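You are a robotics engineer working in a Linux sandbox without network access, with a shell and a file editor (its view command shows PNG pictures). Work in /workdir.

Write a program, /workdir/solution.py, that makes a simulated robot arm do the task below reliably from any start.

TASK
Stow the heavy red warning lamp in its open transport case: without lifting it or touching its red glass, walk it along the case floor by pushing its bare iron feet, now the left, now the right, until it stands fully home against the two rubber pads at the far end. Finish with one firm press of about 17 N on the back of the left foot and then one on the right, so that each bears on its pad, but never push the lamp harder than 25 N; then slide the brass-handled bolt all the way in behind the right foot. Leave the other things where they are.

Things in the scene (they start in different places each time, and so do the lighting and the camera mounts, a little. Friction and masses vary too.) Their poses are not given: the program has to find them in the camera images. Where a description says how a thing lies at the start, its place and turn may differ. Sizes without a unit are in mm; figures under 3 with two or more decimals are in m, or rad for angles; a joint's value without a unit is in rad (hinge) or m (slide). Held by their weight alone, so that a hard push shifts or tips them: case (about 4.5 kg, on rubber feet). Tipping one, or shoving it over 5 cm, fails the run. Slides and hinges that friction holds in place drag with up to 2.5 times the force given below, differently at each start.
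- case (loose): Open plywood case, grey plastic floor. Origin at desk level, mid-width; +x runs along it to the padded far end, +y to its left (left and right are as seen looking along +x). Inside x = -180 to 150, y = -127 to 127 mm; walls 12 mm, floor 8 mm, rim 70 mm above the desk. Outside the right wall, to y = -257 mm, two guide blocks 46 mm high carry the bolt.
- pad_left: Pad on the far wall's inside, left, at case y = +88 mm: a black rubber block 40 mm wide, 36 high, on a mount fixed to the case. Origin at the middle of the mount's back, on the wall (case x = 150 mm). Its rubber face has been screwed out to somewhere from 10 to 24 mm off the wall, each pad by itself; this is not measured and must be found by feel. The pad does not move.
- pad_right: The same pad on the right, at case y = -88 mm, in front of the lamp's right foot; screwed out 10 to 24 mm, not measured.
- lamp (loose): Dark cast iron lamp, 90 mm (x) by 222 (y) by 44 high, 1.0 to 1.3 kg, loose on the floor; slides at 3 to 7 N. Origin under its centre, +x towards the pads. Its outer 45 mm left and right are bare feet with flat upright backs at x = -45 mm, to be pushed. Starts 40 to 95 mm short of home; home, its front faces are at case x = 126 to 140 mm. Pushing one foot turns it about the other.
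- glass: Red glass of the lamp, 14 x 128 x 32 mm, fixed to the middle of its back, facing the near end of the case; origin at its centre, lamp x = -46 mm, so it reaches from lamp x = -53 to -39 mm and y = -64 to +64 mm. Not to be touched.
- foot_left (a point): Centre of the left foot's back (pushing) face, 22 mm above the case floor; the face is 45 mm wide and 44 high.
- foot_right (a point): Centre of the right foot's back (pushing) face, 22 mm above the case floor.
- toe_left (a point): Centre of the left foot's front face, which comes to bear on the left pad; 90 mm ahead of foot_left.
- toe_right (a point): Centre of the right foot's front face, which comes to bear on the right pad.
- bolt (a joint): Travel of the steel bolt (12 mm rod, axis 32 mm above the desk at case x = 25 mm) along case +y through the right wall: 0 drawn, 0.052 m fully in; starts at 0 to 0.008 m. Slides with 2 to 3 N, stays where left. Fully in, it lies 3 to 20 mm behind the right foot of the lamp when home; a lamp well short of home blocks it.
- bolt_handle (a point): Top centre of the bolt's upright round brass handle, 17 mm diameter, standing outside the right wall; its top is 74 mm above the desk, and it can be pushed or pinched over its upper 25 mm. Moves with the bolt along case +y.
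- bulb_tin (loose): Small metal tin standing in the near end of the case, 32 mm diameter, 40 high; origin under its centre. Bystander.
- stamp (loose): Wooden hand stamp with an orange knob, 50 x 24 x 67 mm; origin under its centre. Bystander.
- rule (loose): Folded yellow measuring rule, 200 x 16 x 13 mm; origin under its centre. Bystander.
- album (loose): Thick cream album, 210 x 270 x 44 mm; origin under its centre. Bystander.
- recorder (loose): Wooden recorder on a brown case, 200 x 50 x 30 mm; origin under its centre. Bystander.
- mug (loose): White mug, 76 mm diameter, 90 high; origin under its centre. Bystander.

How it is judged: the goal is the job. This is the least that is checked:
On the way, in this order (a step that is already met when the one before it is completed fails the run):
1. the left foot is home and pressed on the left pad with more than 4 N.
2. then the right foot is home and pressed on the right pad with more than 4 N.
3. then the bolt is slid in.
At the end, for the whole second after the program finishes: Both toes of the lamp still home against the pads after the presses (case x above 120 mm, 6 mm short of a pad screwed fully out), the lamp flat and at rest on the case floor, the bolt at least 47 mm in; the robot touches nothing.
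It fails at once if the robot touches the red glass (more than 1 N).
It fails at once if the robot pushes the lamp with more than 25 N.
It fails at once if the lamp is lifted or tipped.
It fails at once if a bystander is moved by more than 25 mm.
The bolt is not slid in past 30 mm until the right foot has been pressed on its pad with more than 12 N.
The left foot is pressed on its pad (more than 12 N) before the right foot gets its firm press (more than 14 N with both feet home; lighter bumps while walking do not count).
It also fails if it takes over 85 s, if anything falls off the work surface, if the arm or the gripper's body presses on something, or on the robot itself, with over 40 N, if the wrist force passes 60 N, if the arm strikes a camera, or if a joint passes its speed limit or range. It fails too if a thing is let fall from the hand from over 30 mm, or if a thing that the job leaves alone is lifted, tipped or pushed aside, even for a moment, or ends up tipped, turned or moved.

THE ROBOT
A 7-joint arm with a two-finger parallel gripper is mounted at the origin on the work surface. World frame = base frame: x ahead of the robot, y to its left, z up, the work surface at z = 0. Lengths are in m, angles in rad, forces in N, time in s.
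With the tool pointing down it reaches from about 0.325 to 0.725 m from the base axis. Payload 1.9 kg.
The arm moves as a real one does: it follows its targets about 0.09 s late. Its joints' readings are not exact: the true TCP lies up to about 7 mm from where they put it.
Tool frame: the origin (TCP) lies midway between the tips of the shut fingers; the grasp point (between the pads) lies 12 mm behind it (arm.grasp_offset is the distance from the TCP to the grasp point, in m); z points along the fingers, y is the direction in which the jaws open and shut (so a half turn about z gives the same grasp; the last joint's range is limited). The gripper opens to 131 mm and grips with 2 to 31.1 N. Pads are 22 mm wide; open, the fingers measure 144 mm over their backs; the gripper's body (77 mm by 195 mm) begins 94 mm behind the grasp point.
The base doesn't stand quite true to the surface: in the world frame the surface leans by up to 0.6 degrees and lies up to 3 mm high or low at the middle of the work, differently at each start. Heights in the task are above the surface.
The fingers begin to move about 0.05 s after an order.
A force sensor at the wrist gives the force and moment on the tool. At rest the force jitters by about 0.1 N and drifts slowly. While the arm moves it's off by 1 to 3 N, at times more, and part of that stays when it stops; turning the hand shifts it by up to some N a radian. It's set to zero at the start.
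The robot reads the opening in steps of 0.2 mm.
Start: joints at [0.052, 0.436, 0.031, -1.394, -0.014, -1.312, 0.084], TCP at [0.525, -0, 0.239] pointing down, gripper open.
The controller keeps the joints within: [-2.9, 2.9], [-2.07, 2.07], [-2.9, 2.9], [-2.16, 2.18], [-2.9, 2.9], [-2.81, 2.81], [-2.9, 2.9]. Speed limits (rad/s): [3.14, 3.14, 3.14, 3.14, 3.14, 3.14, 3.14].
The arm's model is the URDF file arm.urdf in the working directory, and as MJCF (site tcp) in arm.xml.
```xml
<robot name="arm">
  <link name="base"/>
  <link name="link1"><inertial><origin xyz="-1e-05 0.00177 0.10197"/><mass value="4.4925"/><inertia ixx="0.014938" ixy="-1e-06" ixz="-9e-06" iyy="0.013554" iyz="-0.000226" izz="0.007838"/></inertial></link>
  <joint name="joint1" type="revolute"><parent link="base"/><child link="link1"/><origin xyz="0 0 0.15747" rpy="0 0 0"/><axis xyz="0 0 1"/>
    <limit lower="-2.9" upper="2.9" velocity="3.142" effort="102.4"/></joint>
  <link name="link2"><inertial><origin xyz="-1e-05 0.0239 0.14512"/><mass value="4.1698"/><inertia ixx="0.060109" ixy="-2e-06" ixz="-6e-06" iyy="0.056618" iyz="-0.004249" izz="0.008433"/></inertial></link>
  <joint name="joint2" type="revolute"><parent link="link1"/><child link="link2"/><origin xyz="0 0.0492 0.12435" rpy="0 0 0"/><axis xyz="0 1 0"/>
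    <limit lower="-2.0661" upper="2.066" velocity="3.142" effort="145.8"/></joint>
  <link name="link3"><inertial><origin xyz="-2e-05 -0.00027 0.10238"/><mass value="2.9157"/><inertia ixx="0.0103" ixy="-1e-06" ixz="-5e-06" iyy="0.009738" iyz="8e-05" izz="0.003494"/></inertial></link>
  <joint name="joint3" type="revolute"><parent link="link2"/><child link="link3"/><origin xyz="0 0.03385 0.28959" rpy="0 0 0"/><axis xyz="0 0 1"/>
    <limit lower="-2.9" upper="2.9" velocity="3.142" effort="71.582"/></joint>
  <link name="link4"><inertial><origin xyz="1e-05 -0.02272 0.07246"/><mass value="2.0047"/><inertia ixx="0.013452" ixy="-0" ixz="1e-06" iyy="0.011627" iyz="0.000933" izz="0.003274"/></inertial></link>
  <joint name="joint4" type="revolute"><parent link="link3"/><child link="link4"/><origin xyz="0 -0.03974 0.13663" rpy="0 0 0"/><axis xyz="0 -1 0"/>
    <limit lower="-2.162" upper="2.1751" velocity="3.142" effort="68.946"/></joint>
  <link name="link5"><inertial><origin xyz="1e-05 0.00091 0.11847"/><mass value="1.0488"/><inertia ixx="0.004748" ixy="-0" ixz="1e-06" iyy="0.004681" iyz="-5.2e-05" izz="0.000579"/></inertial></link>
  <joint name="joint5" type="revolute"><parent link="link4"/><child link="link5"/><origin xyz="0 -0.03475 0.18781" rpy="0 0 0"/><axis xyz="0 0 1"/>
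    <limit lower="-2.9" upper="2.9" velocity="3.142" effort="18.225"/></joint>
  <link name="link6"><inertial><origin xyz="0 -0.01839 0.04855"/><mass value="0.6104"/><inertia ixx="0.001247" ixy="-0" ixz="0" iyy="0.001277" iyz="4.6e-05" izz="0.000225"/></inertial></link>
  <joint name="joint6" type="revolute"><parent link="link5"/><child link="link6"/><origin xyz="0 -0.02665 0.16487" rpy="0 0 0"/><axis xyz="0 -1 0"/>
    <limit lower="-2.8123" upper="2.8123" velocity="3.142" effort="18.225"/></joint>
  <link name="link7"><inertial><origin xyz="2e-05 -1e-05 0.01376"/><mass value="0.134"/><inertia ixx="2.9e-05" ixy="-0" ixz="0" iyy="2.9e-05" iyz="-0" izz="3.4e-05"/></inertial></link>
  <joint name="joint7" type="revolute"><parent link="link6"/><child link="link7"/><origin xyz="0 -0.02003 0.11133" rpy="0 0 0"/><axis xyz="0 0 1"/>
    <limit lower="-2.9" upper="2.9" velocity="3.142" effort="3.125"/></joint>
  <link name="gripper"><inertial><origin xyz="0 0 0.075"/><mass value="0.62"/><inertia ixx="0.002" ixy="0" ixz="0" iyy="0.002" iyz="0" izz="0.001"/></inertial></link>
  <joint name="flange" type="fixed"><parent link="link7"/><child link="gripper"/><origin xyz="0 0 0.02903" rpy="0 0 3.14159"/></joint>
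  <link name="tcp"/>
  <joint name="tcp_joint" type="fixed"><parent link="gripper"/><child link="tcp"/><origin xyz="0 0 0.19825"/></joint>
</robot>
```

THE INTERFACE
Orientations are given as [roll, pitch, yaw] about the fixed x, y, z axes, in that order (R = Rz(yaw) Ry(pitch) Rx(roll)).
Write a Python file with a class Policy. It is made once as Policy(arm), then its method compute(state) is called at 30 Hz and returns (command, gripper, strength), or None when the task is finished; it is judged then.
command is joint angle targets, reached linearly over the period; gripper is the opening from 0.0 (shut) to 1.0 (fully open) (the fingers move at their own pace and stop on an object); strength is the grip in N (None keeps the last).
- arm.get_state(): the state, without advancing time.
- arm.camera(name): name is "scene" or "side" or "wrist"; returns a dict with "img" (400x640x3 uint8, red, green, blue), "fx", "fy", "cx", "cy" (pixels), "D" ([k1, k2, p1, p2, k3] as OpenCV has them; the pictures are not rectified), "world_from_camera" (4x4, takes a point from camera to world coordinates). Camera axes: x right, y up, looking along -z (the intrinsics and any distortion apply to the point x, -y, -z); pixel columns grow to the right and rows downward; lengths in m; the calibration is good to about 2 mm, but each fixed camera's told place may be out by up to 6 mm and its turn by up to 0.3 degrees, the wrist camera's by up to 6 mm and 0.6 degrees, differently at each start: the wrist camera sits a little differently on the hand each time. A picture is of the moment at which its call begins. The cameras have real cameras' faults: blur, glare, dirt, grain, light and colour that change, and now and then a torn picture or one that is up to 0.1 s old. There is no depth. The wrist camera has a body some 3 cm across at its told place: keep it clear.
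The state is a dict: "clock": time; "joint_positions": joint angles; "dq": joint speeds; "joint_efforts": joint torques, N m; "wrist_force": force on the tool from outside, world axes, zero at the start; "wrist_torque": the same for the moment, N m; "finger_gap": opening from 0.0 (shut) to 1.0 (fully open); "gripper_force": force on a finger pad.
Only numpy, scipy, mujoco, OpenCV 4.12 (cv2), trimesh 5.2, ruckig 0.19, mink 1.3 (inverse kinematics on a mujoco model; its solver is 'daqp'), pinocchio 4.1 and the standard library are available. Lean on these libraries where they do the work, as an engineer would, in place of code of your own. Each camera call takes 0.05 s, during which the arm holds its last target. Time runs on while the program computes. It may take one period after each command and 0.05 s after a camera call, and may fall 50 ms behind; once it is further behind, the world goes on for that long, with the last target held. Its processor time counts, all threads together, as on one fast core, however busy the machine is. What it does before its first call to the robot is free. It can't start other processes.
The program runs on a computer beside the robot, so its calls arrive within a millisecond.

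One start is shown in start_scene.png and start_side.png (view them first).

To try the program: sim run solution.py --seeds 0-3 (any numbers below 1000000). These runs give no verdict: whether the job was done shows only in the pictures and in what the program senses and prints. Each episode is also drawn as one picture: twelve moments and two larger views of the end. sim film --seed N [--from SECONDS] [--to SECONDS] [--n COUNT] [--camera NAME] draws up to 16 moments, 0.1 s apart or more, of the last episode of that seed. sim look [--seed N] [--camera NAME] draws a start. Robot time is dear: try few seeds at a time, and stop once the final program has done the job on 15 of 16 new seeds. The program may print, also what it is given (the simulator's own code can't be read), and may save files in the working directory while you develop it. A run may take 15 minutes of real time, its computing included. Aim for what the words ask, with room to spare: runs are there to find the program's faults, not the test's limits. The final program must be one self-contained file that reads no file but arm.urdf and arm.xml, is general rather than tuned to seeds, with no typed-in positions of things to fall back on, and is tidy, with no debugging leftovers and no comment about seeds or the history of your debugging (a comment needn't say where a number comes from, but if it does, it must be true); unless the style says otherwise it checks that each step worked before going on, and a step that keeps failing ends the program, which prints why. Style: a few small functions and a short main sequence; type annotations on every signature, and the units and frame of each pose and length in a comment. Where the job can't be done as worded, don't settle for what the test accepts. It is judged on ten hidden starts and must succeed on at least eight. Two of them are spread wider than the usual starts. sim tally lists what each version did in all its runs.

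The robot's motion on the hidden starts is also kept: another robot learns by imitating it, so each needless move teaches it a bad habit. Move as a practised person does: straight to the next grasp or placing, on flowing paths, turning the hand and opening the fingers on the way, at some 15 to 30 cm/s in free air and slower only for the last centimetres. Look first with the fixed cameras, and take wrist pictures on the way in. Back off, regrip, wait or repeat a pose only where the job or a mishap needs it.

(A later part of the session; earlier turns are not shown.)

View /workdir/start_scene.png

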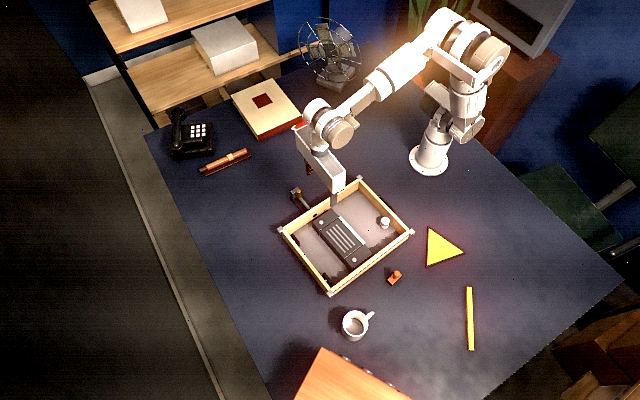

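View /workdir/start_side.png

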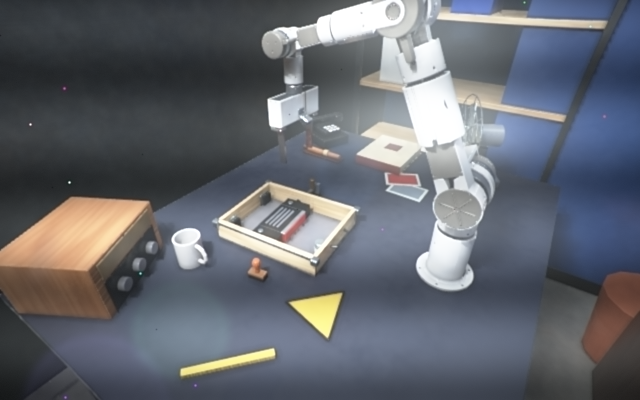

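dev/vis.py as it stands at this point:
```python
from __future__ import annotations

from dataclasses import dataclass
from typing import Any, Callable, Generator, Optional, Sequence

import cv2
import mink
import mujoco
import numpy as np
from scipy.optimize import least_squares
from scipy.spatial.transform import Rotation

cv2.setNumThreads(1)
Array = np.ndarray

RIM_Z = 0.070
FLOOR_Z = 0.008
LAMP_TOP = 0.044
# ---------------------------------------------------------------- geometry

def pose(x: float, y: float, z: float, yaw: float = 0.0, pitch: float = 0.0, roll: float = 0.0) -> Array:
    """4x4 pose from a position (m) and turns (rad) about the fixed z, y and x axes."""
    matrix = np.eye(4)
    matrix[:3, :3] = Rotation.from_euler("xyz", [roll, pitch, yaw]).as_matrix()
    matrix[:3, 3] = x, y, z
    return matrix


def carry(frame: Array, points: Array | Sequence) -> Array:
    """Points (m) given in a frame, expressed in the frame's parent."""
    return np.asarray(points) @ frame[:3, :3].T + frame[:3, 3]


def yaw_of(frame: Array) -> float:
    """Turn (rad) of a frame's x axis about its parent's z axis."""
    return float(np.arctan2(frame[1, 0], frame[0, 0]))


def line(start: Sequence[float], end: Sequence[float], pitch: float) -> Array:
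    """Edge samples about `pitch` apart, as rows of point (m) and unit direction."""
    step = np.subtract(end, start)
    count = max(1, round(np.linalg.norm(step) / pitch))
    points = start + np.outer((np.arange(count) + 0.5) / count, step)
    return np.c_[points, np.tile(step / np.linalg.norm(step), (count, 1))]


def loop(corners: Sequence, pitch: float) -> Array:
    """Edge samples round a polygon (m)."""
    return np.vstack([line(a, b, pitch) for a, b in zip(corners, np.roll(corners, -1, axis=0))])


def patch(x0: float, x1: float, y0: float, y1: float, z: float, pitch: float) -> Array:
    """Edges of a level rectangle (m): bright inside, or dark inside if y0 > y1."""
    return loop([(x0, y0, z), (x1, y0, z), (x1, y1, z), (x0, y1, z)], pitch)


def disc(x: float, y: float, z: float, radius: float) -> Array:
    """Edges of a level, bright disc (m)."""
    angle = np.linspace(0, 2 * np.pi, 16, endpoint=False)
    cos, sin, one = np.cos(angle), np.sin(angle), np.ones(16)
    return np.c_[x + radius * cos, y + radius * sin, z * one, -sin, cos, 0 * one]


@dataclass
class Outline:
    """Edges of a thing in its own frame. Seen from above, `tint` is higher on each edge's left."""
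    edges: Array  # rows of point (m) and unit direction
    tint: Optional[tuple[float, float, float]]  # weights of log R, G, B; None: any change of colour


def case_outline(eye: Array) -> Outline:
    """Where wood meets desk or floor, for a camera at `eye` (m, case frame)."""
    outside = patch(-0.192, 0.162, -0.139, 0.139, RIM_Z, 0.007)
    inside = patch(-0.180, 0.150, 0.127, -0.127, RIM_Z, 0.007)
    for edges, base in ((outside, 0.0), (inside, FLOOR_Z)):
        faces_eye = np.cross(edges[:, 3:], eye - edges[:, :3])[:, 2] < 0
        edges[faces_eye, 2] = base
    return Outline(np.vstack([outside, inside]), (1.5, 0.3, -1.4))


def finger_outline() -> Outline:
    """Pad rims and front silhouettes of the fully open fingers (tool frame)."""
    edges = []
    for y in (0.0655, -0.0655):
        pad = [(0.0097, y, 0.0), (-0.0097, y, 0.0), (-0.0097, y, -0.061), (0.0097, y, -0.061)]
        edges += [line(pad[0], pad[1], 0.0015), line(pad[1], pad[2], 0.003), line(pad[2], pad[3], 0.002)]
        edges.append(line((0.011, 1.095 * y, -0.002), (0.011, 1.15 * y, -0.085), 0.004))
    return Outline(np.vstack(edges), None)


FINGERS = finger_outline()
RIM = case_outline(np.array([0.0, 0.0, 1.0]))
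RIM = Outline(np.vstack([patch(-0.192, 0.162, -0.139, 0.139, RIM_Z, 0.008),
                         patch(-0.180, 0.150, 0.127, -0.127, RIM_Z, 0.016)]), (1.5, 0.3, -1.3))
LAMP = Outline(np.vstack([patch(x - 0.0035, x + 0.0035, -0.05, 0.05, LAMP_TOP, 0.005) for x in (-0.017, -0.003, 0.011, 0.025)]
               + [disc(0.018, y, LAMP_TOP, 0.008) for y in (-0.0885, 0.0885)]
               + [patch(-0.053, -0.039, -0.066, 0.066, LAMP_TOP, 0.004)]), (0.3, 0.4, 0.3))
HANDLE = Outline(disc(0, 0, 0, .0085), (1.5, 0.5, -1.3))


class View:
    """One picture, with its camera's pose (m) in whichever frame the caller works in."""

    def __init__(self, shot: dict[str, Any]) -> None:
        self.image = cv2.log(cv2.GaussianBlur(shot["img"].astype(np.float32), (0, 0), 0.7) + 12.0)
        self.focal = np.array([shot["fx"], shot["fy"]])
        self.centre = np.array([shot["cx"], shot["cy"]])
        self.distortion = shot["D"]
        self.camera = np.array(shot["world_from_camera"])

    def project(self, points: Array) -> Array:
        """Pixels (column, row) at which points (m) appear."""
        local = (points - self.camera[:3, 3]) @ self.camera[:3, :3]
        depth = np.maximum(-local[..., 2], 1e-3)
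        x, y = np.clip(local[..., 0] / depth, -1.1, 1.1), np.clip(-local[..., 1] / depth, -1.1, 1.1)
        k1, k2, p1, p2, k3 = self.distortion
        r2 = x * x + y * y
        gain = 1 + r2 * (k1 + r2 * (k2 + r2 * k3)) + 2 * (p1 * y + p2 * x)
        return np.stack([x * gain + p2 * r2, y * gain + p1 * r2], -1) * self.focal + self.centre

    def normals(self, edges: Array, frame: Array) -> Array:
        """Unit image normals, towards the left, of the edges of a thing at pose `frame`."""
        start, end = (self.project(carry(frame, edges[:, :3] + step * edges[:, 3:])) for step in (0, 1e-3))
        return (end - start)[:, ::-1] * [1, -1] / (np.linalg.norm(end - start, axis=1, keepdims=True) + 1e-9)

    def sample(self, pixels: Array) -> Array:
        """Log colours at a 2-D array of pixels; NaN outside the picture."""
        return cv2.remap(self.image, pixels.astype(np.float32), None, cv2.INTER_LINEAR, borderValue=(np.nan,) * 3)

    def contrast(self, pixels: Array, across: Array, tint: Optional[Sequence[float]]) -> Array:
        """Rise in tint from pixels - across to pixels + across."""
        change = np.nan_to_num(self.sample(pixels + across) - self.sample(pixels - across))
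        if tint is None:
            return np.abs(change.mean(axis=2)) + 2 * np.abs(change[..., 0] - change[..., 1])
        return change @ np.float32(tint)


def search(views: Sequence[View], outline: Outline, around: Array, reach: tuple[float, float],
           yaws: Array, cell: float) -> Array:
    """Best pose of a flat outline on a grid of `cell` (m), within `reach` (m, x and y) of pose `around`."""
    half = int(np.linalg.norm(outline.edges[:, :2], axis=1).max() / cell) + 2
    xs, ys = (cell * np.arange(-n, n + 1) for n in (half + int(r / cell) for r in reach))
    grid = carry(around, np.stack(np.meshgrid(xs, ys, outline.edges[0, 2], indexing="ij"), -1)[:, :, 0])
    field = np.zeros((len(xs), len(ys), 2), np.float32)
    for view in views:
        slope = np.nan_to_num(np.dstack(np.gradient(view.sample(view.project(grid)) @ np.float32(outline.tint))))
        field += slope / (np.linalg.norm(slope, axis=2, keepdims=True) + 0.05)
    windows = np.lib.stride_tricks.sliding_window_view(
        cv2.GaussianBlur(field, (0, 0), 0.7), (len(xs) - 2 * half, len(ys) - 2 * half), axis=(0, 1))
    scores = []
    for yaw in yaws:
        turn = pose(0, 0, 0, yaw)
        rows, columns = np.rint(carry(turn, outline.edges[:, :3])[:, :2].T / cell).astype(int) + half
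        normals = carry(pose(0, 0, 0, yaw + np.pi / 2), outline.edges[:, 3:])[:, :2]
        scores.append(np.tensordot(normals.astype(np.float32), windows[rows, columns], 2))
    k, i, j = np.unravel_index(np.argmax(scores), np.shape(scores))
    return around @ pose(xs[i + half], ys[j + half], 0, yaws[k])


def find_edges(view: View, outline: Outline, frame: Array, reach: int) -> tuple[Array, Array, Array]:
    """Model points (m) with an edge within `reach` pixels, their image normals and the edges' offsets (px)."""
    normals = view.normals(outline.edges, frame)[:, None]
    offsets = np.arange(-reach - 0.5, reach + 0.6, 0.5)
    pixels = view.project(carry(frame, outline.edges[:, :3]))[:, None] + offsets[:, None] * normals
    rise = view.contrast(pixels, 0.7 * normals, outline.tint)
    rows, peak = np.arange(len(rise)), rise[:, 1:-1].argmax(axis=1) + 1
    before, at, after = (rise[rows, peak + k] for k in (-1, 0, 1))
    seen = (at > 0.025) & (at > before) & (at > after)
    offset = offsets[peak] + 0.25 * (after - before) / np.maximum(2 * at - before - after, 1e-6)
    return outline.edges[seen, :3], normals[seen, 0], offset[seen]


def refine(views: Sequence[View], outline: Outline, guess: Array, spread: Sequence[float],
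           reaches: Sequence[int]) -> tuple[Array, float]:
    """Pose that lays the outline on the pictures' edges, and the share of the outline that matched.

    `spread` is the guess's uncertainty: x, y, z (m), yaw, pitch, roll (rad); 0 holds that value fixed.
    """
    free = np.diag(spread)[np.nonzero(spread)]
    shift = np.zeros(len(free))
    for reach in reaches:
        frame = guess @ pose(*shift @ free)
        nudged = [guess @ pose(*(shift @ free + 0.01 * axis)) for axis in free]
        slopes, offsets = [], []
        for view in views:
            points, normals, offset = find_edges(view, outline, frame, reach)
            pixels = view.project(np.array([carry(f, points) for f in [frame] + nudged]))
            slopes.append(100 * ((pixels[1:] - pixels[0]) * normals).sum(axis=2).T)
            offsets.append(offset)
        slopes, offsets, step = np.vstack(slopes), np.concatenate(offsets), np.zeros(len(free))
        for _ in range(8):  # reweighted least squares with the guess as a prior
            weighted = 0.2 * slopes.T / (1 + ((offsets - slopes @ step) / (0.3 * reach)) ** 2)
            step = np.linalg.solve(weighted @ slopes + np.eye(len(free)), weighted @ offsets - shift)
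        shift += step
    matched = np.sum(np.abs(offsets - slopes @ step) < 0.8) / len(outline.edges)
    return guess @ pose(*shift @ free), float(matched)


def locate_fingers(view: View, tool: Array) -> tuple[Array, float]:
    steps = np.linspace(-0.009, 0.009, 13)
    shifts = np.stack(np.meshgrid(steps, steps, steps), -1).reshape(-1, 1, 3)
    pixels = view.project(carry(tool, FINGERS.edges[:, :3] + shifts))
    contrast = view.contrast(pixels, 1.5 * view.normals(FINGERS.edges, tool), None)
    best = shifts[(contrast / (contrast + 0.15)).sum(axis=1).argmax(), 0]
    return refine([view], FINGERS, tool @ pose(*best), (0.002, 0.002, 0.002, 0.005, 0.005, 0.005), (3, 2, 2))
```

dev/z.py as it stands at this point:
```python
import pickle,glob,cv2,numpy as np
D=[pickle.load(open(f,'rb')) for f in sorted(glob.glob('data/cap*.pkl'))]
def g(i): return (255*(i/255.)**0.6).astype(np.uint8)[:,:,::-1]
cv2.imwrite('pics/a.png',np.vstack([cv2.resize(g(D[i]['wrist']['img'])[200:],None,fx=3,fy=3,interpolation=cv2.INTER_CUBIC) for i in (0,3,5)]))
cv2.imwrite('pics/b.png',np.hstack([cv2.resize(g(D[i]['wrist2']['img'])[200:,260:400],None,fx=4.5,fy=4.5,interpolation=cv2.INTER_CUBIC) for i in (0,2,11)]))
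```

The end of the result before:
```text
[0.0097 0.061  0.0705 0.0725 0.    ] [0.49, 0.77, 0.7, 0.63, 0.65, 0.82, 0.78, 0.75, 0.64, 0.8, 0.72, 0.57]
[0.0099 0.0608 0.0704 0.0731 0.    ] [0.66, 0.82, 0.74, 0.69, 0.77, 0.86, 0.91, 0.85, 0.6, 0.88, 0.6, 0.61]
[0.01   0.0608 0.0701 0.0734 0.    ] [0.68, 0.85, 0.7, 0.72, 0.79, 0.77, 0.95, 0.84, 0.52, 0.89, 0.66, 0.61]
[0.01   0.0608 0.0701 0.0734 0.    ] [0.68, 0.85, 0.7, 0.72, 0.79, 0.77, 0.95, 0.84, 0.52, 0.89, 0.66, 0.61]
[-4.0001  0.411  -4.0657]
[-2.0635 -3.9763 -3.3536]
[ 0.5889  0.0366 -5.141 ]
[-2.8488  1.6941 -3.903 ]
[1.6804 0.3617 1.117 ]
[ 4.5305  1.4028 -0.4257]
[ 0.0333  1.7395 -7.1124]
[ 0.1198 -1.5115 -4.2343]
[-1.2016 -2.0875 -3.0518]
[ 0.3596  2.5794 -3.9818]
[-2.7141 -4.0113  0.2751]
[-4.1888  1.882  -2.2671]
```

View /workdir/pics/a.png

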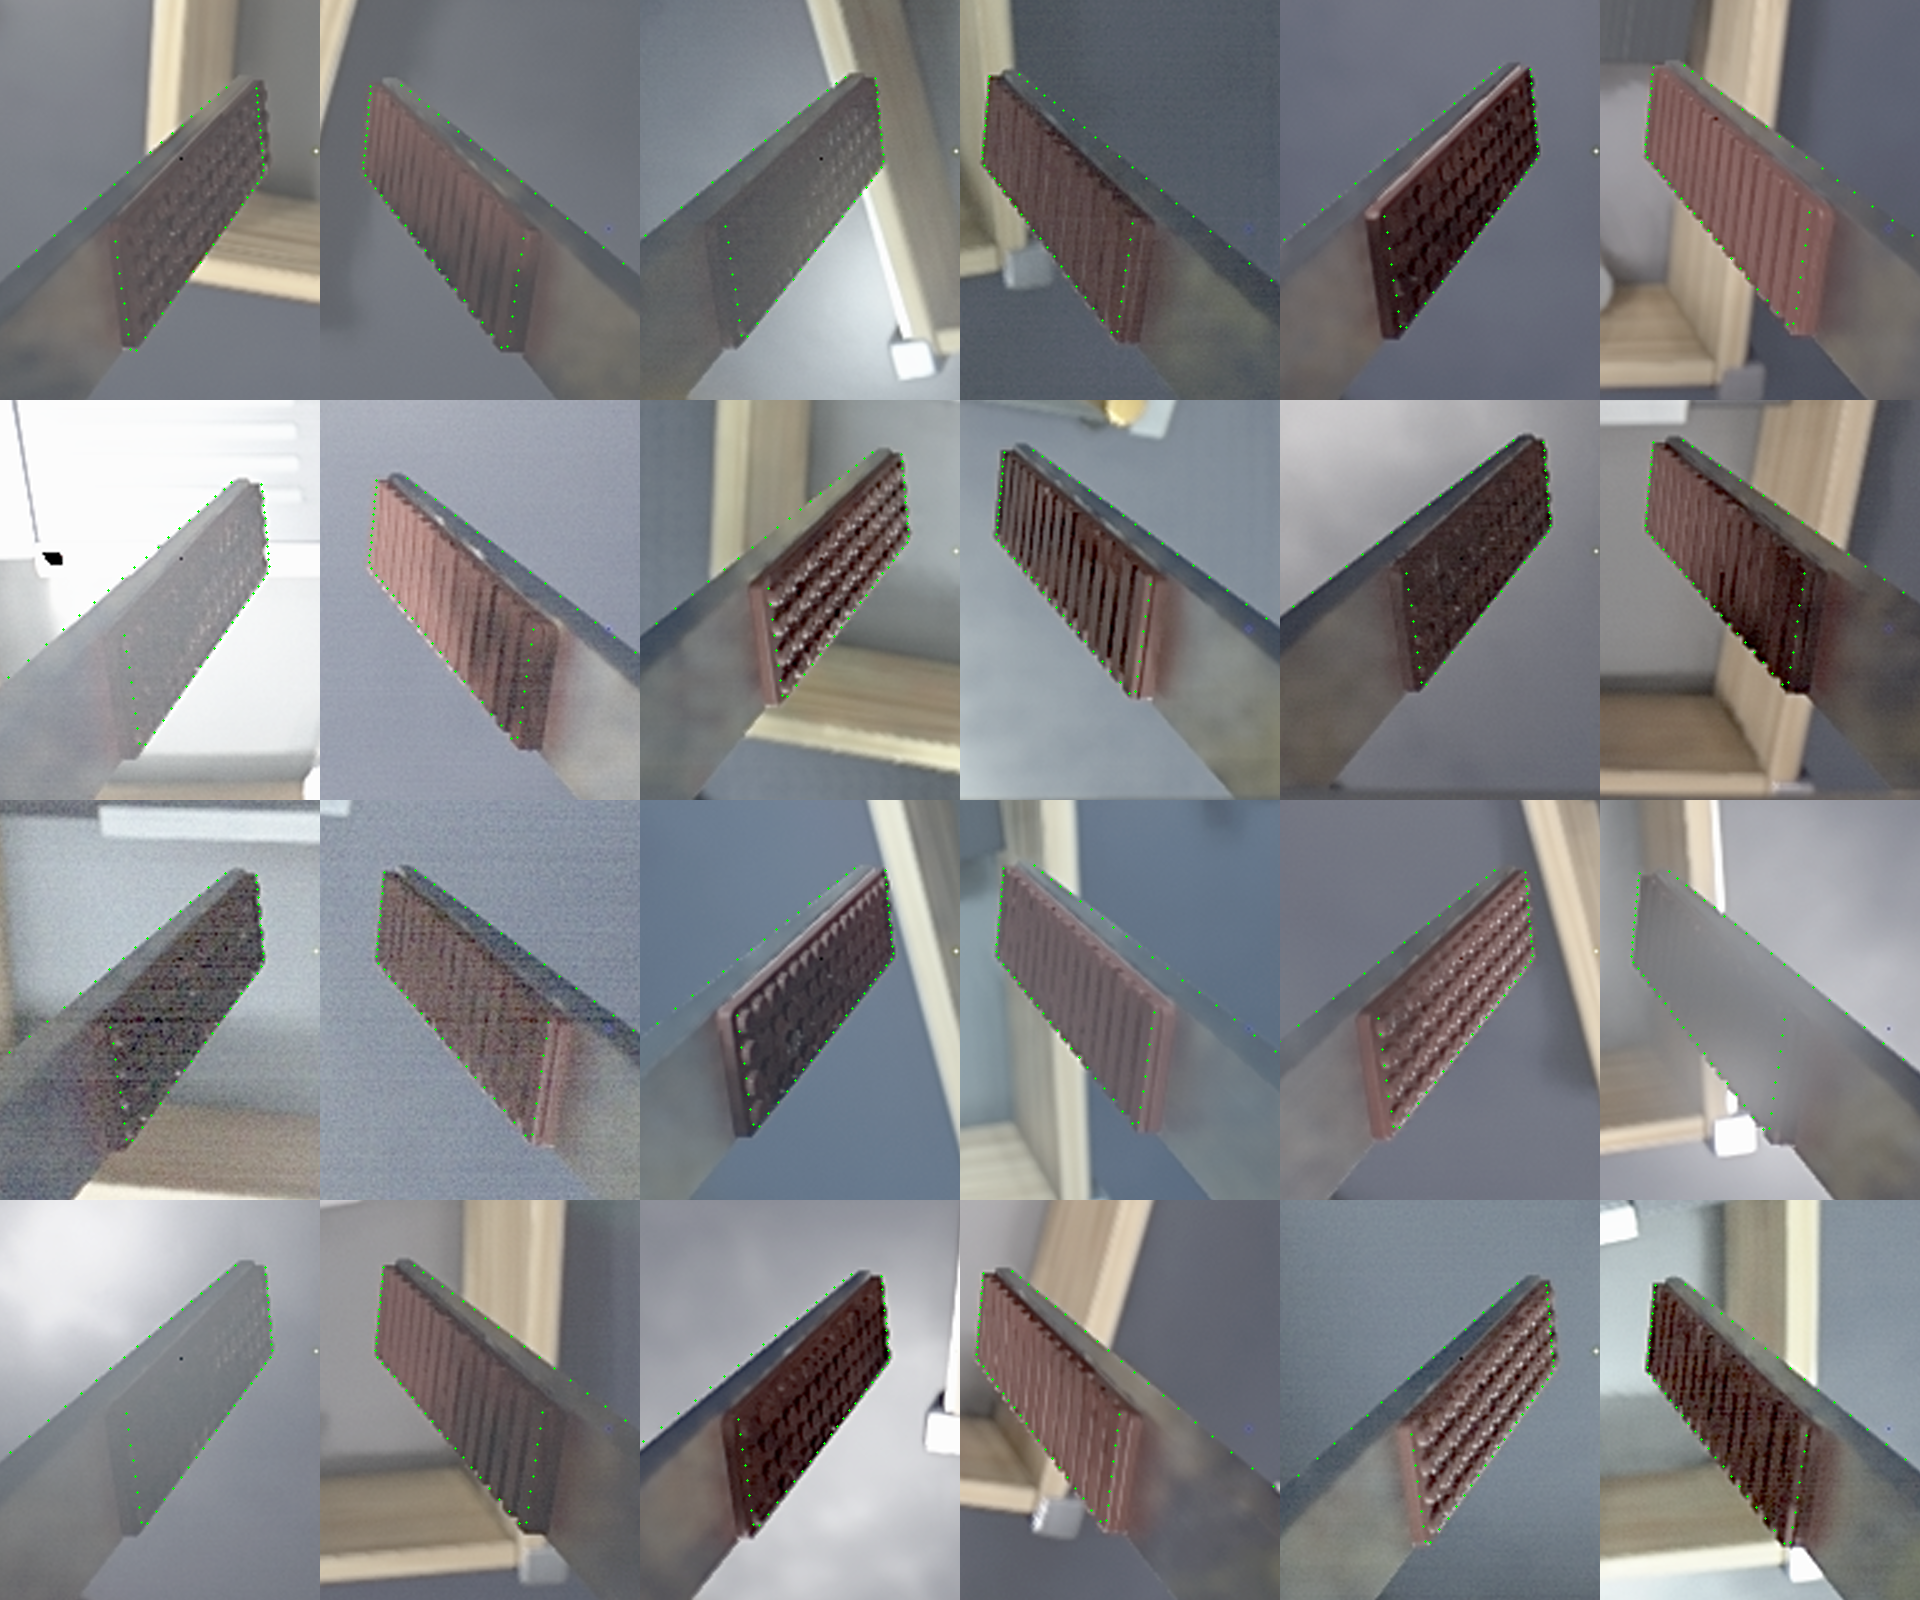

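```bash
cd /workdir; cat > solution.py <<'E'
"""Walk the warning lamp home in its case, press both feet on their pads, and slide the bolt in.

Units are m, rad, N and s. Poses are 4x4 matrices. Frames:
  world  the robot's base.
  case   origin on the desk, +x towards the pads, +y to the left, +z up.
  lamp   origin under its centre, +x towards the pads.
  tool   origin between the shut fingertips, +z along the fingers, +y along the jaws.
"""
from __future__ import annotations

from dataclasses import dataclass
from typing import Any, Callable, Generator, Optional, Sequence

import cv2
import mink
import mujoco
import numpy as np
from scipy.spatial.transform import Rotation

Array = np.ndarray
Command = tuple[Array, float, float]
Steps = Generator[Command, None, Any]

PERIOD = 1 / 30
LEFT, RIGHT = 1, -1  # sign of y in the case and lamp frames

# Case frame (m).
FLOOR_Z = 0.008
RIM_Z = 0.070
PAD_NEAREST_X, PAD_FARTHEST_X = 0.126, 0.140
BOLT_X, BOLT_TRAVEL = 0.025, 0.052
HANDLE_DRAWN_Y, HANDLE_TOP_Z, HANDLE_RADIUS = -0.227, 0.074, 0.0085
PUSH_Z = 0.027  # fingertip height for pushing a foot
HANDLE_PUSH_Z = 0.058  # fingertip height for pushing the handle, clear of the guide blocks
OVER_Z = 0.100  # fingertip height that clears the rim and the handle

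# Lamp frame (m).
LAMP_TOP_Z = 0.044
LAMP_HALF_X = 0.045
FOOT_Y = 0.0885
PUSH_Y = 0.090
PIVOT_Y = 0.0885  # the lamp turns about this point of the foot that is not pushed
GLASS_BACK_X = -0.053

# Tool frame (m): half the size of the shut fingertips.
TIP_HALF_X, TIP_HALF_Y = 0.011, 0.007
HAND_LEAN = 0.06  # rad, tips ahead of the wrist so that they meet a foot at mid-height

MAX_LEAD = 0.038  # m by which one foot may get ahead of the other

# Speeds (m/s) and acceleration (m/s^2).
FREE_SPEED, NEAR_SPEED, PUSH_SPEED, MEET_SPEED, FEEL_SPEED = 0.28, 0.12, 0.06, 0.03, 0.008
ACCELERATION = 0.9

# Forces (N).
PRESS_FORCE = 17.0
BLOCKED_FORCE = 11.0
GRIP_FORCE = 30.0


class Failure(Exception):
    """A step did not work, so the job cannot go on."""


# ---------------------------------------------------------------- geometry

def pose(x: float, y: float, z: float, yaw: float = 0.0, pitch: float = 0.0, roll: float = 0.0) -> Array:
    """Pose from a position (m) and turns (rad) about the fixed z, y and x axes."""
    matrix = np.eye(4)
    matrix[:3, :3] = Rotation.from_euler("xyz", [roll, pitch, yaw]).as_matrix()
    matrix[:3, 3] = x, y, z
    return matrix


def carry(frame: Array, points: Array | Sequence) -> Array:
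    """Points (m) given in a frame, expressed in that frame's parent."""
    return np.asarray(points) @ frame[:3, :3].T + frame[:3, 3]


# ---------------------------------------------------------------- what things look like

@dataclass
class Outline:
    """Edges of a thing in its own frame. Seen from above, `tint` is higher on each edge's left."""
    edges: Array  # rows of point (m) and unit direction
    tint: Optional[tuple[float, float, float]]  # weights of log R, G, B; None for any change of colour


def line(start: Sequence[float], end: Sequence[float], pitch: float) -> Array:
    """Edge samples about `pitch` (m) apart between two points (m)."""
    step = np.subtract(end, start)
    count = max(1, round(np.linalg.norm(step) / pitch))
    points = start + np.outer((np.arange(count) + 0.5) / count, step)
    return np.c_[points, np.tile(step / np.linalg.norm(step), (count, 1))]


def patch(x0: float, x1: float, y0: float, y1: float, z: float, pitch: float) -> Array:
    """Edge samples of a level rectangle (m): bright inside, or dark inside if y0 > y1."""
    corners = [(x0, y0, z), (x1, y0, z), (x1, y1, z), (x0, y1, z)]
    return np.vstack([line(a, b, pitch) for a, b in zip(corners, corners[1:] + corners[:1])])


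def disc(x: float, y: float, z: float, radius: float) -> Array:
    """Edge samples of a level, bright disc (m)."""
    angles = np.linspace(0, 2 * np.pi, 20, endpoint=False)
    return np.array([(x + radius * c, y + radius * s, z, -s, c, 0) for c, s in zip(np.cos(angles), np.sin(angles))])


def case_outline(eye: Array) -> Outline:
    """Where the plywood meets the desk or the case floor, seen from `eye` (m, case frame)."""
    outside = patch(-0.192, 0.162, -0.139, 0.139, RIM_Z, 0.008)
    inside = patch(-0.180, 0.150, 0.127, -0.127, RIM_Z, 0.008)
    for edges, base in ((outside, 0.0), (inside, FLOOR_Z)):
        faces_eye = np.cross(edges[:, 3:], eye - edges[:, :3])[:, 2] < 0
        edges[faces_eye, 2] = base
    return Outline(np.vstack([outside, inside]), (1.5, 0.3, -1.4))


def lamp_outline() -> Outline:
    """The light ribs, studs and bezel on top of the lamp (m, lamp frame)."""
    ribs = [patch(x - 0.0035, x + 0.0035, -0.05, 0.05, LAMP_TOP_Z, 0.005) for x in (-0.017, -0.003, 0.011, 0.025)]
    studs = [disc(0.018, y, LAMP_TOP_Z, 0.008) for y in (-FOOT_Y, FOOT_Y)]
    bezel = patch(GLASS_BACK_X, -0.039, -0.066, 0.066, LAMP_TOP_Z, 0.004)
    return Outline(np.vstack(ribs + studs + [bezel]), (0.3, 0.4, 0.3))


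def finger_outline() -> Outline:
    """Silhouette of the fully open fingers in the wrist camera (m, tool frame)."""
    edges = []
    for side in (1, -1):
        y = side * 0.0655
        edges += [line((0.010, y, -0.002), (-0.010, y, -0.002), 0.001),
                  line((-0.010, y, -0.002), (-0.010, y, -0.062), 0.003),
                  line((0.011, side * 0.0701, -0.004), (0.011, side * 0.0734, -0.087), 0.004)]
    return Outline(np.vstack(edges), None)


LAMP = lamp_outline()
FINGERS = finger_outline()
HANDLE = Outline(disc(0, 0, 0, HANDLE_RADIUS), (1.2, 0.5, -0.9))


# ---------------------------------------------------------------- fitting outlines to pictures

class View:
    """One picture and its camera's pose (m), which is in the world frame until `rebase` changes that."""

    def __init__(self, shot: dict[str, Any]) -> None:
        self.image = cv2.log(cv2.GaussianBlur(shot["img"].astype(np.float32), (0, 0), 0.7) + 12.0)
        self.focal = np.array([shot["fx"], shot["fy"]])
        self.centre = np.array([shot["cx"], shot["cy"]])
        self.distortion = shot["D"]
        self.camera = np.array(shot["world_from_camera"])

    def rebase(self, frame: Array) -> View:
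        """Work in `frame` from now on."""
        self.camera = np.linalg.inv(frame) @ self.camera
        return self

    def project(self, points: Array) -> Array:
        """Pixels (column, row) at which points (m) appear."""
        local = (points - self.camera[:3, 3]) @ self.camera[:3, :3]
        depth = np.maximum(-local[..., 2], 1e-3)
        x, y = np.clip(local[..., 0] / depth, -1.1, 1.1), np.clip(-local[..., 1] / depth, -1.1, 1.1)
        k1, k2, p1, p2, k3 = self.distortion
        r2 = x * x + y * y
        gain = 1 + r2 * (k1 + r2 * (k2 + r2 * k3)) + 2 * (p1 * y + p2 * x)
        return np.stack([x * gain + p2 * r2, y * gain + p1 * r2], -1) * self.focal + self.centre

    def normals(self, edges: Array, frame: Array) -> Array:
        """Unit image normals, to the left, of the edges of a thing at pose `frame`."""
        start, end = (self.project(carry(frame, edges[:, :3] + step * edges[:, 3:])) for step in (0, 1e-3))
        return (end - start)[:, ::-1] * [1, -1] / (np.linalg.norm(end - start, axis=1, keepdims=True) + 1e-9)

    def sample(self, pixels: Array) -> Array:
        """Log colours at a 2-D array of pixels; NaN outside the picture."""
        return cv2.remap(self.image, pixels.astype(np.float32), None, cv2.INTER_LINEAR, borderValue=(np.nan,) * 3)

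    def contrast(self, pixels: Array, across: Array, tint: Optional[Sequence[float]]) -> Array:
        """Rise in tint from `pixels - across` to `pixels + across`."""
        change = np.nan_to_num(self.sample(pixels + across) - self.sample(pixels - across))
        if tint is None:
            return np.abs(change @ np.float32([1, 1, 1])) / 3 + 2 * np.abs(change[..., 0] - change[..., 1])
        return change @ np.float32(tint)


Sighting = tuple[View, Outline]


def search(sightings: Sequence[Sighting], around: Array, reach: tuple[float, float], yaws: Array, cell: float) -> Array:
    """Best pose on a grid of `cell` (m) and `yaws` (rad), within `reach` (m, x and y) of pose `around`."""
    half = int(np.linalg.norm(sightings[0][1].edges[:, :2], axis=1).max() / cell) + 2
    xs, ys = (cell * np.arange(-n, n + 1) for n in (half + int(r / cell) for r in reach))
    scores = np.zeros((len(yaws), len(xs) - 2 * half, len(ys) - 2 * half), np.float32)
    turns = [pose(0, 0, 0, yaw) for yaw in yaws]
    for view, outline in sightings:
        for z in np.unique(outline.edges[:, 2]):
            grid = carry(around, np.stack(np.meshgrid(xs, ys, z, indexing="ij"), -1)[:, :, 0])
            slope = np.nan_to_num(np.dstack(np.gradient(view.sample(view.project(grid)) @ np.float32(outline.tint))))
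            field = cv2.GaussianBlur(slope / (np.linalg.norm(slope, axis=2, keepdims=True) + 0.05), (0, 0), 0.7)
            windows = np.lib.stride_tricks.sliding_window_view(np.moveaxis(field, 2, 0).copy(), scores.shape[1:], (1, 2))
            edges = outline.edges[outline.edges[:, 2] == z]
            for score, turn in zip(scores, turns):
                rows, columns = np.rint(carry(turn, edges[:, :3])[:, :2].T / cell).astype(int) + half
                normals = carry(turn, edges[:, 3:]).T[[1, 0]] * [[-1], [1]]
                score += np.tensordot(normals.astype(np.float32), windows[:, rows, columns], 2)
    k, i, j = np.unravel_index(scores.argmax(), scores.shape)
    return around @ pose(xs[i + half], ys[j + half], 0, yaws[k])


def find_edges(view: View, outline: Outline, frame: Array, reach: int) -> tuple[Array, Array, Array]:
    """Outline points (m) that have an edge within `reach` (px), their image normals, and the offsets (px)."""
    normals = view.normals(outline.edges, frame)[:, None]
    offsets = np.arange(-reach - 0.5, reach + 0.6, 0.5)
    pixels = view.project(carry(frame, outline.edges[:, :3]))[:, None] + offsets[:, None] * normals
    rise = view.contrast(pixels, 0.7 * normals, outline.tint)
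    rows, peak = np.arange(len(rise)), rise[:, 1:-1].argmax(axis=1) + 1
    before, at, after = (rise[rows, peak + k] for k in (-1, 0, 1))
    seen = (at > 0.025) & (at > before) & (at > after)
    offset = offsets[peak] + 0.25 * (after - before) / np.maximum(2 * at - before - after, 1e-6)
    return outline.edges[seen, :3], normals[seen, 0], offset[seen]


def refine(sightings: Sequence[Sighting], guess: Array, spread: Sequence[float],
           reaches: Sequence[int]) -> tuple[Array, float]:
    """Pose that lays the outlines on the pictures' edges, and how many outlines' worth of points matched.

    `spread` is the uncertainty of `guess` in x, y, z (m) and yaw, pitch, roll (rad); 0 holds a value fixed.
    """
    free = np.diag(spread)[np.nonzero(spread)]
    shift = np.zeros(len(free))
    for reach in reaches:
        frames = [guess @ pose(*(shift @ free + 0.01 * axis)) for axis in [np.zeros(6), *free]]
        slopes, offsets = [], []
        for view, outline in sightings:
            points, normals, offset = find_edges(view, outline, frames[0], reach)
            pixels = view.project(np.array([carry(frame, points) for frame in frames]))
            slopes.append(((pixels[1:] - pixels[0]) * normals).sum(axis=2).T / 0.01)
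            offsets.append(offset)
        slopes, offsets, step = np.vstack(slopes), np.concatenate(offsets), np.zeros(len(free))
        for _ in range(8):  # reweighted least squares, with the guess as a prior
            weighted = 0.2 * slopes.T / (1 + ((offsets - slopes @ step) / (0.3 * reach)) ** 2)
            step = np.linalg.solve(weighted @ slopes + np.eye(len(free)), weighted @ offsets - shift)
        shift += step
    matched = np.sum(np.abs(offsets - slopes @ step) < 1.0) / len(sightings[0][1].edges)
    return guess @ pose(*shift @ free), float(matched)


def case_sighting(view: View, case: Array) -> Sighting:
    """A view paired with the case's outline, for a case at about pose `case`."""
    return view, case_outline(carry(np.linalg.inv(case), view.camera[:3, 3]))


def find_case(views: Sequence[View]) -> Array:
    """World pose of the case, searched for over the arm's whole reach."""
    middle = pose(0.525, 0, 0)
    rough = search([case_sighting(view, middle) for view in views], middle, (0.2, 0.3), np.radians(np.arange(-48, 49, 4)), 0.008)
    case, matched = refine([case_sighting(view, rough) for view in views], rough, (0.01, 0.01, 0.003, 0.03, 0, 0), (5, 3))
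    return case


def fit_case(view: View, case: Array) -> tuple[Array, float]:
    """World pose of the case as one camera has it, near pose `case`, and the share of edges matched."""
    sightings = [case_sighting(view, case)]
    rough = search(sightings, case, (0.024, 0.024), np.zeros(1), 0.004)
    return refine(sightings, rough, (0.005, 0.005, 0.006, 0.02, 0.007, 0.007), (6, 3, 2))


def fit_lamp(views: Sequence[View], around: Array, reach: tuple[float, float], turn: float) -> tuple[Array, float]:
    """Case-frame pose of the lamp, within `reach` (m) and `turn` (rad) of pose `around`, and its match."""
    sightings = [(view, LAMP) for view in views]
    rough = search(sightings, around, reach, np.arange(-turn, turn + 0.01, 0.04), 0.002)
    return refine(sightings, rough, (0.005, 0.005, 0.002, 0.03, 0, 0), (4, 3, 2))


def fit_mount(view: View, tool: Array) -> Array:
    """Correction (camera frame) to the wrist camera's told pose, from where it sees the open fingers."""
    steps = np.linspace(-0.0075, 0.0075, 11)
    shifts = np.stack(np.meshgrid(steps, steps, steps), -1).reshape(-1, 1, 3)
    edges = FINGERS.edges[::2]
    contrast = view.contrast(view.project(carry(tool, edges[:, :3] + shifts)), 2 * view.normals(edges, tool), None)
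    rough = tool @ pose(*shifts[(contrast / (contrast + 0.15)).sum(axis=1).argmax(), 0])
    seen, matched = refine([(view, FINGERS)], rough, (0.003, 0.003, 0.003, 0.01, 0.01, 0.01), (4, 3, 2))
    return np.linalg.inv(view.camera) @ tool @ np.linalg.inv(seen) @ view.camera if matched > 0.5 else np.eye(4)


# ---------------------------------------------------------------- the robot

class Robot:
    """The arm with its fingers shut, commanded and read in the case frame."""

    def __init__(self, arm: Any) -> None:
        model = mujoco.MjModel.from_xml_path("arm.xml")
        self.planned, self.measured = mink.Configuration(model), mink.Configuration(model)
        self.reach = mink.FrameTask("tcp", "site", position_cost=1.0, orientation_cost=0.5)
        self.posture = mink.PostureTask(model, cost=0.003)
        self.limits = [mink.ConfigurationLimit(model)]
        self.arm = arm
        self.state = arm.get_state()
        self.planned.update(np.array(self.state["joint_positions"]))
        self.posture.set_target_from_configuration(self.planned)
        self.case = np.eye(4)  # world pose of the case
        self.mount = np.eye(4)  # camera-frame correction of the wrist camera's pose
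        self.bias = np.zeros(3)  # N, world frame: what the force sensor reads in free air

    def tool(self) -> Array:
        """Measured world pose of the tool."""
        self.measured.update(np.array(self.state["joint_positions"]))
        return self.measured.get_transform_frame_to_world("tcp", "site").as_matrix()

    def tip(self) -> Array:
        """Measured fingertip position (m, case frame)."""
        return carry(np.linalg.inv(self.case), self.tool()[:3, 3])

    def aim(self) -> Array:
        """Last commanded pose of the tool (case frame)."""
        return np.linalg.inv(self.case) @ self.planned.get_transform_frame_to_world("tcp", "site").as_matrix()

    def force(self) -> Array:
        """Force (N, case frame) that the fingers put on what they touch."""
        return (self.bias - self.state["wrist_force"]) @ self.case[:3, :3]

    def wrist_view(self) -> View:
        """A wrist picture with its corrected world pose."""
        view = View(self.arm.camera("wrist"))
        view.camera = view.camera @ self.mount
        return view

    def command(self, point: Array, turned: float = 1.0) -> Command:
        """Aim the tips at `point` (m, case frame), turning the hand by the share `turned` of the way to square."""
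        now, square = (mink.SO3.from_matrix(m[:3, :3]) for m in (self.aim(), pose(0, 0, 0, 0, -HAND_LEAN, np.pi)))
        target = mink.SE3.from_rotation_and_translation(now.interpolate(square, turned), np.asarray(point, float))
        self.reach.set_target(mink.SE3.from_matrix(self.case) @ target)
        for _ in range(2):
            velocity = mink.solve_ik(self.planned, [self.reach, self.posture], PERIOD, "daqp", 1e-6, limits=self.limits)
            self.planned.integrate_inplace(velocity, PERIOD)
        if np.linalg.norm(self.aim()[:3, 3] - point) > 0.003:
            raise Failure("the case is out of the arm's reach")
        return self.planned.q.copy(), 0.0, GRIP_FORCE


Leg = tuple[Sequence[float], float, float]  # end point (m, case frame), speed (m/s), rounding of its corner (m)


def plan_path(start: Array, legs: Sequence[Leg], first_speed: float, last_speed: float) -> Array:
    """Points (m), one per period, along the legs with their corners rounded and the acceleration limited."""
    corners = np.array([start] + [leg[0] for leg in legs])
    points, limits = [start], [first_speed]
    for k, (_, speed, rounding) in enumerate(legs):
        corner, onward = corners[k + 1], min(k + 2, len(legs))
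        ways = [corners[k] - corner, corners[onward] - corner]
        entry, leave = (corner + way * min(0.5, rounding / (np.linalg.norm(way) + 1e-9)) for way in ways)
        straight = np.linspace(points[-1], entry, 2 + int(np.linalg.norm(entry - points[-1]) / 0.0005))[1:]
        u = np.linspace(0, 1, 41)[1:, None]
        points += [*straight, *((1 - u) ** 2 * entry + 2 * u * (1 - u) * corner + u ** 2 * leave)]
        limits += [speed] * len(straight) + list(np.linspace(speed, legs[onward - 1][1], 40))
    distinct = np.r_[True, np.linalg.norm(np.diff(points, axis=0), axis=1) > 1e-7]
    points, limits = np.array(points)[distinct], np.array(limits)[distinct]
    lengths = np.linalg.norm(np.diff(points, axis=0), axis=1)
    bends = np.linalg.norm(np.diff(np.diff(points, axis=0) / lengths[:, None], axis=0), axis=1)
    limits[1:-1] = np.minimum(limits[1:-1], np.sqrt(ACCELERATION * (lengths[1:] + lengths[:-1]) / (2 * bends + 1e-9)))
    limits[-1] = last_speed
    gain = 2 * ACCELERATION * np.r_[0, np.cumsum(lengths)]
    speeds = np.sqrt(np.minimum(np.minimum.accumulate(limits ** 2 - gain) + gain,
                                np.minimum.accumulate((limits ** 2 + gain)[::-1])[::-1] - gain).clip(0))
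    times = np.r_[0, np.cumsum(2 * lengths / (speeds[1:] + speeds[:-1] + 1e-6))]
    ticks = np.linspace(0, times[-1], 1 + max(1, round(times[-1] / PERIOD)))[1:]
    return np.column_stack([np.interp(ticks, times, axis) for axis in points.T])


def travel(robot: Robot, legs: Sequence[Leg], first_speed: float = 0.0, last_speed: float = 0.0,
           limit: float = BLOCKED_FORCE) -> Steps:
    """Follow the legs, squaring the hand to the case on the way; False if a force over `limit` (N) stopped it."""
    path = plan_path(robot.aim()[:3, 3], legs, first_speed, last_speed)
    left = (1 + np.cos(np.linspace(0, np.pi, len(path) + 1))) / 2
    for k, point in enumerate(path):
        if np.linalg.norm(robot.force()) > limit:
            return False
        yield robot.command(point, 1 - left[k + 1] / left[k])
    return True


def hold(robot: Robot, seconds: float) -> Steps:
    """Keep the present aim."""
    for _ in range(round(seconds / PERIOD)):
        yield robot.planned.q.copy(), 0.0, GRIP_FORCE


# ---------------------------------------------------------------- the job

def survey(robot: Robot) -> tuple[Array, View]:
    fixed = [View(robot.arm.camera(name)) for name in ("scene", "side")]
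    wrist = robot.wrist_view()
    robot.mount = fit_mount(wrist, robot.tool())
    wrist.camera = wrist.camera @ robot.mount
    rough = find_case(fixed)
    robot.case, matched = fit_case(wrist, rough)
    fixed[0].rebase(fit_case(fixed[0], rough)[0])
    lamp, match = fit_lamp([wrist.rebase(robot.case), fixed[0]], pose(0.02, 0, FLOOR_Z), (0.07, 0.02), 0.24)
    print("survey", matched, match, (robot.case[:3, 3] - rough[:3, 3]).round(4), show(lamp), robot.arm.get_state()["clock"])
    return lamp, fixed[0]


def show(f):
    return np.r_[f[:3, 3] * 1000, np.degrees(np.arctan2(f[1, 0], f[0, 0])), toe_x(f, 1) * 1000, toe_x(f, -1) * 1000].round(1)


def toe_x(lamp: Array, side: int) -> float:
    """How far along the case (m) a foot's front face is."""
    return float(carry(lamp, (LAMP_HALF_X, side * FOOT_Y, 0))[0])


def behind(lamp: Array, side: int, gap: float, z: float = PUSH_Z) -> Array:
    """Fingertip position (m, case frame) `gap` (m) behind a foot, at height `z` (m)."""
    return np.r_[carry(lamp, (-LAMP_HALF_X - TIP_HALF_X - gap, side * PUSH_Y, 0))[:2], z]


def swung(lamp: Array, side: int, goal_x: float) -> Array:
    """Pose (case frame) of the lamp once one toe has been pushed to `goal_x` (m)."""
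    for _ in range(3):
        turn = -side * (goal_x - toe_x(lamp, side)) / (FOOT_Y + PIVOT_Y)
        lamp = lamp @ pose(0, -side * PIVOT_Y, 0, turn) @ pose(0, side * PIVOT_Y, 0)
    return lamp


def way_to_foot(robot: Robot, lamp: Array, side: int) -> list[Leg]:
    gap = 0.024
    if robot.aim()[2, 3] > RIM_Z:
        return [(behind(lamp, side, 0.016, OVER_Z), FREE_SPEED, 0.04), (behind(lamp, side, 0.016), NEAR_SPEED, 0.01)]
    return [(behind(lamp, -side, gap), NEAR_SPEED, 0.012), (behind(lamp, side, gap), FREE_SPEED, 0.012)]


def look(robot: Robot, expected: Array) -> Steps:
    yield from hold(robot, 0.15)
    view = robot.wrist_view().rebase(robot.case)
    lamp, match = fit_lamp([view], expected, (0.016, 0.016), 0.08)
    print("look", round(robot.state["clock"], 2), "exp", show(expected), "got", show(lamp), round(match, 2), "tip", (carry(np.linalg.inv(lamp), robot.tip()) * 1000).round(1))
    return lamp


def stroke(robot: Robot, lamp: Array, side: int, goal_x: float, last_speed: float) -> Steps:
    legs = way_to_foot(robot, lamp, side) + [(behind(lamp, side, 0.004), NEAR_SPEED, 0.0)]
    yield from travel(robot, legs, 0, MEET_SPEED)
    start_x = toe_x(lamp, side)
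    legs = [(behind(lamp, side, -0.002), MEET_SPEED, 0.0)]
    legs += [(behind(swung(lamp, side, x), side, 0), PUSH_SPEED, 0.01) for x in np.linspace(start_x, goal_x, 4)[1:]]
    ok = yield from travel(robot, legs, MEET_SPEED, last_speed)
    return swung(lamp, side, goal_x)


def press(robot: Robot, direction: Array, goal: float) -> Steps:
    point = robot.aim()[:3, 3]
    for _ in range(300):
        short = goal - robot.force() @ direction
        if short < 0.5:
            return
        point = point + direction * PERIOD * min(FEEL_SPEED, 0.0006 * short)
        yield robot.command(point)
    raise Failure("no pad")


def stow_lamp(robot: Robot) -> Steps:
    lamp, scene = survey(robot)
    home = (PAD_NEAREST_X + PAD_FARTHEST_X) / 2
    distance = home - (toe_x(lamp, LEFT) + toe_x(lamp, RIGHT)) / 2
    count = int(np.ceil(distance / MAX_LEAD))
    for k in range(count - 1, 0, -1):
        lamp = yield from stroke(robot, lamp, LEFT if k % 2 else RIGHT, home - k * distance / count, 0)
        lamp = yield from look(robot, lamp)
    X, Y = np.eye(3)[:2]
    for side, force in ((RIGHT, 8), (LEFT, 17), (RIGHT, 17)):
        if toe_x(lamp, side) < 0.112:
            lamp = yield from stroke(robot, lamp, side, 0.118, FEEL_SPEED)
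        else:
            yield from travel(robot, way_to_foot(robot, lamp, side) + [(behind(lamp, side, 0.004), NEAR_SPEED, 0.0)], 0, FEEL_SPEED)
        yield from press(robot, X, force)
        lamp = yield from look(robot, swung(lamp, side, toe_x(lamp, side) + robot.tip()[0] - behind(lamp, side, 0)[0]))
    back = behind(lamp, RIGHT, 0.012)
    y0 = HANDLE_DRAWN_Y - HANDLE_RADIUS - TIP_HALF_Y
    yield from travel(robot, [(back, NEAR_SPEED, 0.005), ((back[0], back[1], OVER_Z), FREE_SPEED, 0.02), ((BOLT_X, y0 - 0.012, OVER_Z), FREE_SPEED, 0.015),
                              ((BOLT_X, y0 - 0.012, HANDLE_PUSH_Z), NEAR_SPEED, 0.006), ((BOLT_X, y0 - 0.003, HANDLE_PUSH_Z), NEAR_SPEED, 0.0),
                              ((BOLT_X, y0 + 0.008, HANDLE_PUSH_Z), MEET_SPEED, 0), ((BOLT_X, y0 + 0.040, HANDLE_PUSH_Z), PUSH_SPEED, 0)], 0, FEEL_SPEED, 22)
    yield from press(robot, Y, 12)
    tip = robot.tip()
    print("bolt", tip)
    yield from travel(robot, [(tip - 0.012 * Y, NEAR_SPEED, 0.006), (tip + (0, -0.012, 0.06), FREE_SPEED, 0)], limit=25)
    yield from look(robot, lamp)


class Policy:
    """Runs the job one control period at a time."""

    def __init__(self, arm: Any) -> None:
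        cv2.setNumThreads(1)
        self.robot = Robot(arm)
        self.steps = stow_lamp(self.robot)

    def compute(self, state: dict[str, Any]) -> Optional[Command]:
        """The next joint targets (rad), opening and grip (N), or None at the end."""
        self.robot.state = state
        try:
            return next(self.steps, None)
        except Failure as failure:
            print(f"Stopped: {failure}")
            return None
E
cat > dev/hook.py <<'E'

import pickle as _pk, time as _t
class _Arm:
    def __init__(s,a): s.a=a; s.shots=[]
    def get_state(s): return s.a.get_state()
    def camera(s,n):
        c=s.a.camera(n); s.shots.append((n,s.a.get_state(),c)); return c
_P=Policy
class Policy(_P):
    def __init__(s,arm):
        s.w=_Arm(arm); super().__init__(s.w); s.log=[]
    def compute(s,st):
        c=super().compute(st); r=s.robot
        s.log.append(np.r_[st['clock'],r.aim()[:3,3],r.tip(),-np.array(st['wrist_force'])@r.case[:3,:3],r.force(),st['joint_positions'],r.planned.q,st['wrist_torque']])
        if c is None:
            n=f'/workdir/runs/{r.case[0,3]*1000:.0f}_{r.case[1,3]*1000:.0f}.pkl'
            _pk.dump(dict(log=np.array(s.log),shots=s.w.shots,case=r.case,mount=r.mount),open(n,'wb'));print(n)
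        return c
E
cat > dev/go.sh <<'E'
cd /workdir; mkdir -p runs; cat solution.py dev/hook.py > dev/logged.py; sim run dev/logged.py --seeds $1
E
cat > dev/t3.py <<'E'
import pickle,glob,sys,time,numpy as np
sys.path.insert(0,'.')
from solution import *
for f in sorted(glob.glob('data/cap*.pkl')):
    d=pickle.load(open(f,'rb'))
    class A:
        def camera(s,n): return d[n]
        def get_state(s): return d['state']
    r=Robot(A());t=time.time();survey(r);print('   ',time.time()-t,show(r.case)[:4],r.mount[:3,3].round(4))
E
OMP_NUM_THREADS=1 OPENBLAS_NUM_THREADS=1 python dev/t3.py
```

```text
survey 0.7072368421052632 1.8785714285714286 [ 0.0023 -0.0135 -0.0047] [22.   2.7  7.5 -4.6 74.  59.8] 0.15
    0.3819847106933594 [545.9  16.2   3.4 -10.1] [-0.0006  0.004   0.0015]
survey 0.680921052631579 1.8821428571428571 [-0.0004 -0.0056  0.0037] [14.4 -0.2  6.6 -0.8 60.6 58.2] 0.15
    0.43552303314208984 [550.9  20.4   1.6   9.5] [ 0.0036  0.0022 -0.0009]
survey 0.7631578947368421 1.9214285714285715 [-0.0015 -0.0081 -0.0043] [ 7.5 -0.5  8.1 -3.5 57.8 47.1] 0.15
    0.3085343837738037 [ 5.102e+02 -4.370e+01  4.000e-01  1.000e+00] [-0.0004  0.0004 -0.0034]
survey 0.569078947368421 1.0285714285714285 [ 0.0077 -0.0055  0.0032] [17.6  2.3  8.2 -0.3 63.1 62.1] 0.15
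    0.35169458389282227 [462.9 161.5   4.7   0.8] [-0.0023  0.0034 -0.0015]
survey 0.7368421052631579 1.9785714285714286 [ 0.0074 -0.0069 -0.0003] [23.1 -1.1  8.1 -3.5 73.4 62.7] 0.15
    0.32921671867370605 [511.6  50.7   4.7 -10.2] [-0.0005 -0.0024  0.0028]
survey 0.6480263157894737 1.6 [-0.0009 -0.0044 -0.0008] [28.4 -3.1  7.4  3.  68.6 78. ] 0.15
    0.31859898567199707 [503.6 -76.3   1.3  -2. ] [-0.0015 -0.0045  0.0003]
survey 0.7894736842105263 1.8785714285714286 [ 0.0021 -0.0054 -0.0031] [31.1 -3.6  7.8  3.2 71.1 81. ] 0.15
    0.3328094482421875 [502.6 133.3   3.4  -5.1] [-0.002   0.0012 -0.0051]
survey 0.7730263157894737 1.8964285714285714 [ 0.0029 -0.0095 -0.0044] [21.7 -4.   7.9  4.5 59.7 73.5] 0.15
    0.3406081199645996 [472.8 -13.9   3.8   8.8] [ 0.0015  0.     -0.0022]
survey 0.7532894736842105 1.9642857142857142 [-0.0015  0.0019  0.002 ] [26.6  6.1  7.3 -1.5 73.8 69.3] 0.15
    0.310772180557251 [517.6 -10.5   2.5   9.7] [ 0.0024  0.0017 -0.0018]
survey 0.7368421052631579 1.9821428571428572 [-0.0001 -0.0143  0.0102] [26.3  5.4  9.4  4.2 64.7 77.7] 0.15
    0.36818885803222656 [510.3 -60.5   2.4   5.8] [-0.0026  0.0009 -0.0021]
survey 0.5394736842105263 1.6285714285714286 [-0.0011 -0.0113  0.0028] [19.7 -4.7  6.4  3.5 59.3 70. ] 0.15
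    0.34433937072753906 [569.2 -59.4   4.6  -8.9] [0.0033 0.0028 0.0026]
survey 0.7072368421052632 1.95 [-0.0077 -0.0051 -0.0019] [10.7 -1.6  8.3  4.9 48.  63.1] 0.15
    0.33167266845703125 [510.6 -49.7  -0.8   7.4] [-0.0014  0.0041  0.0017]
```

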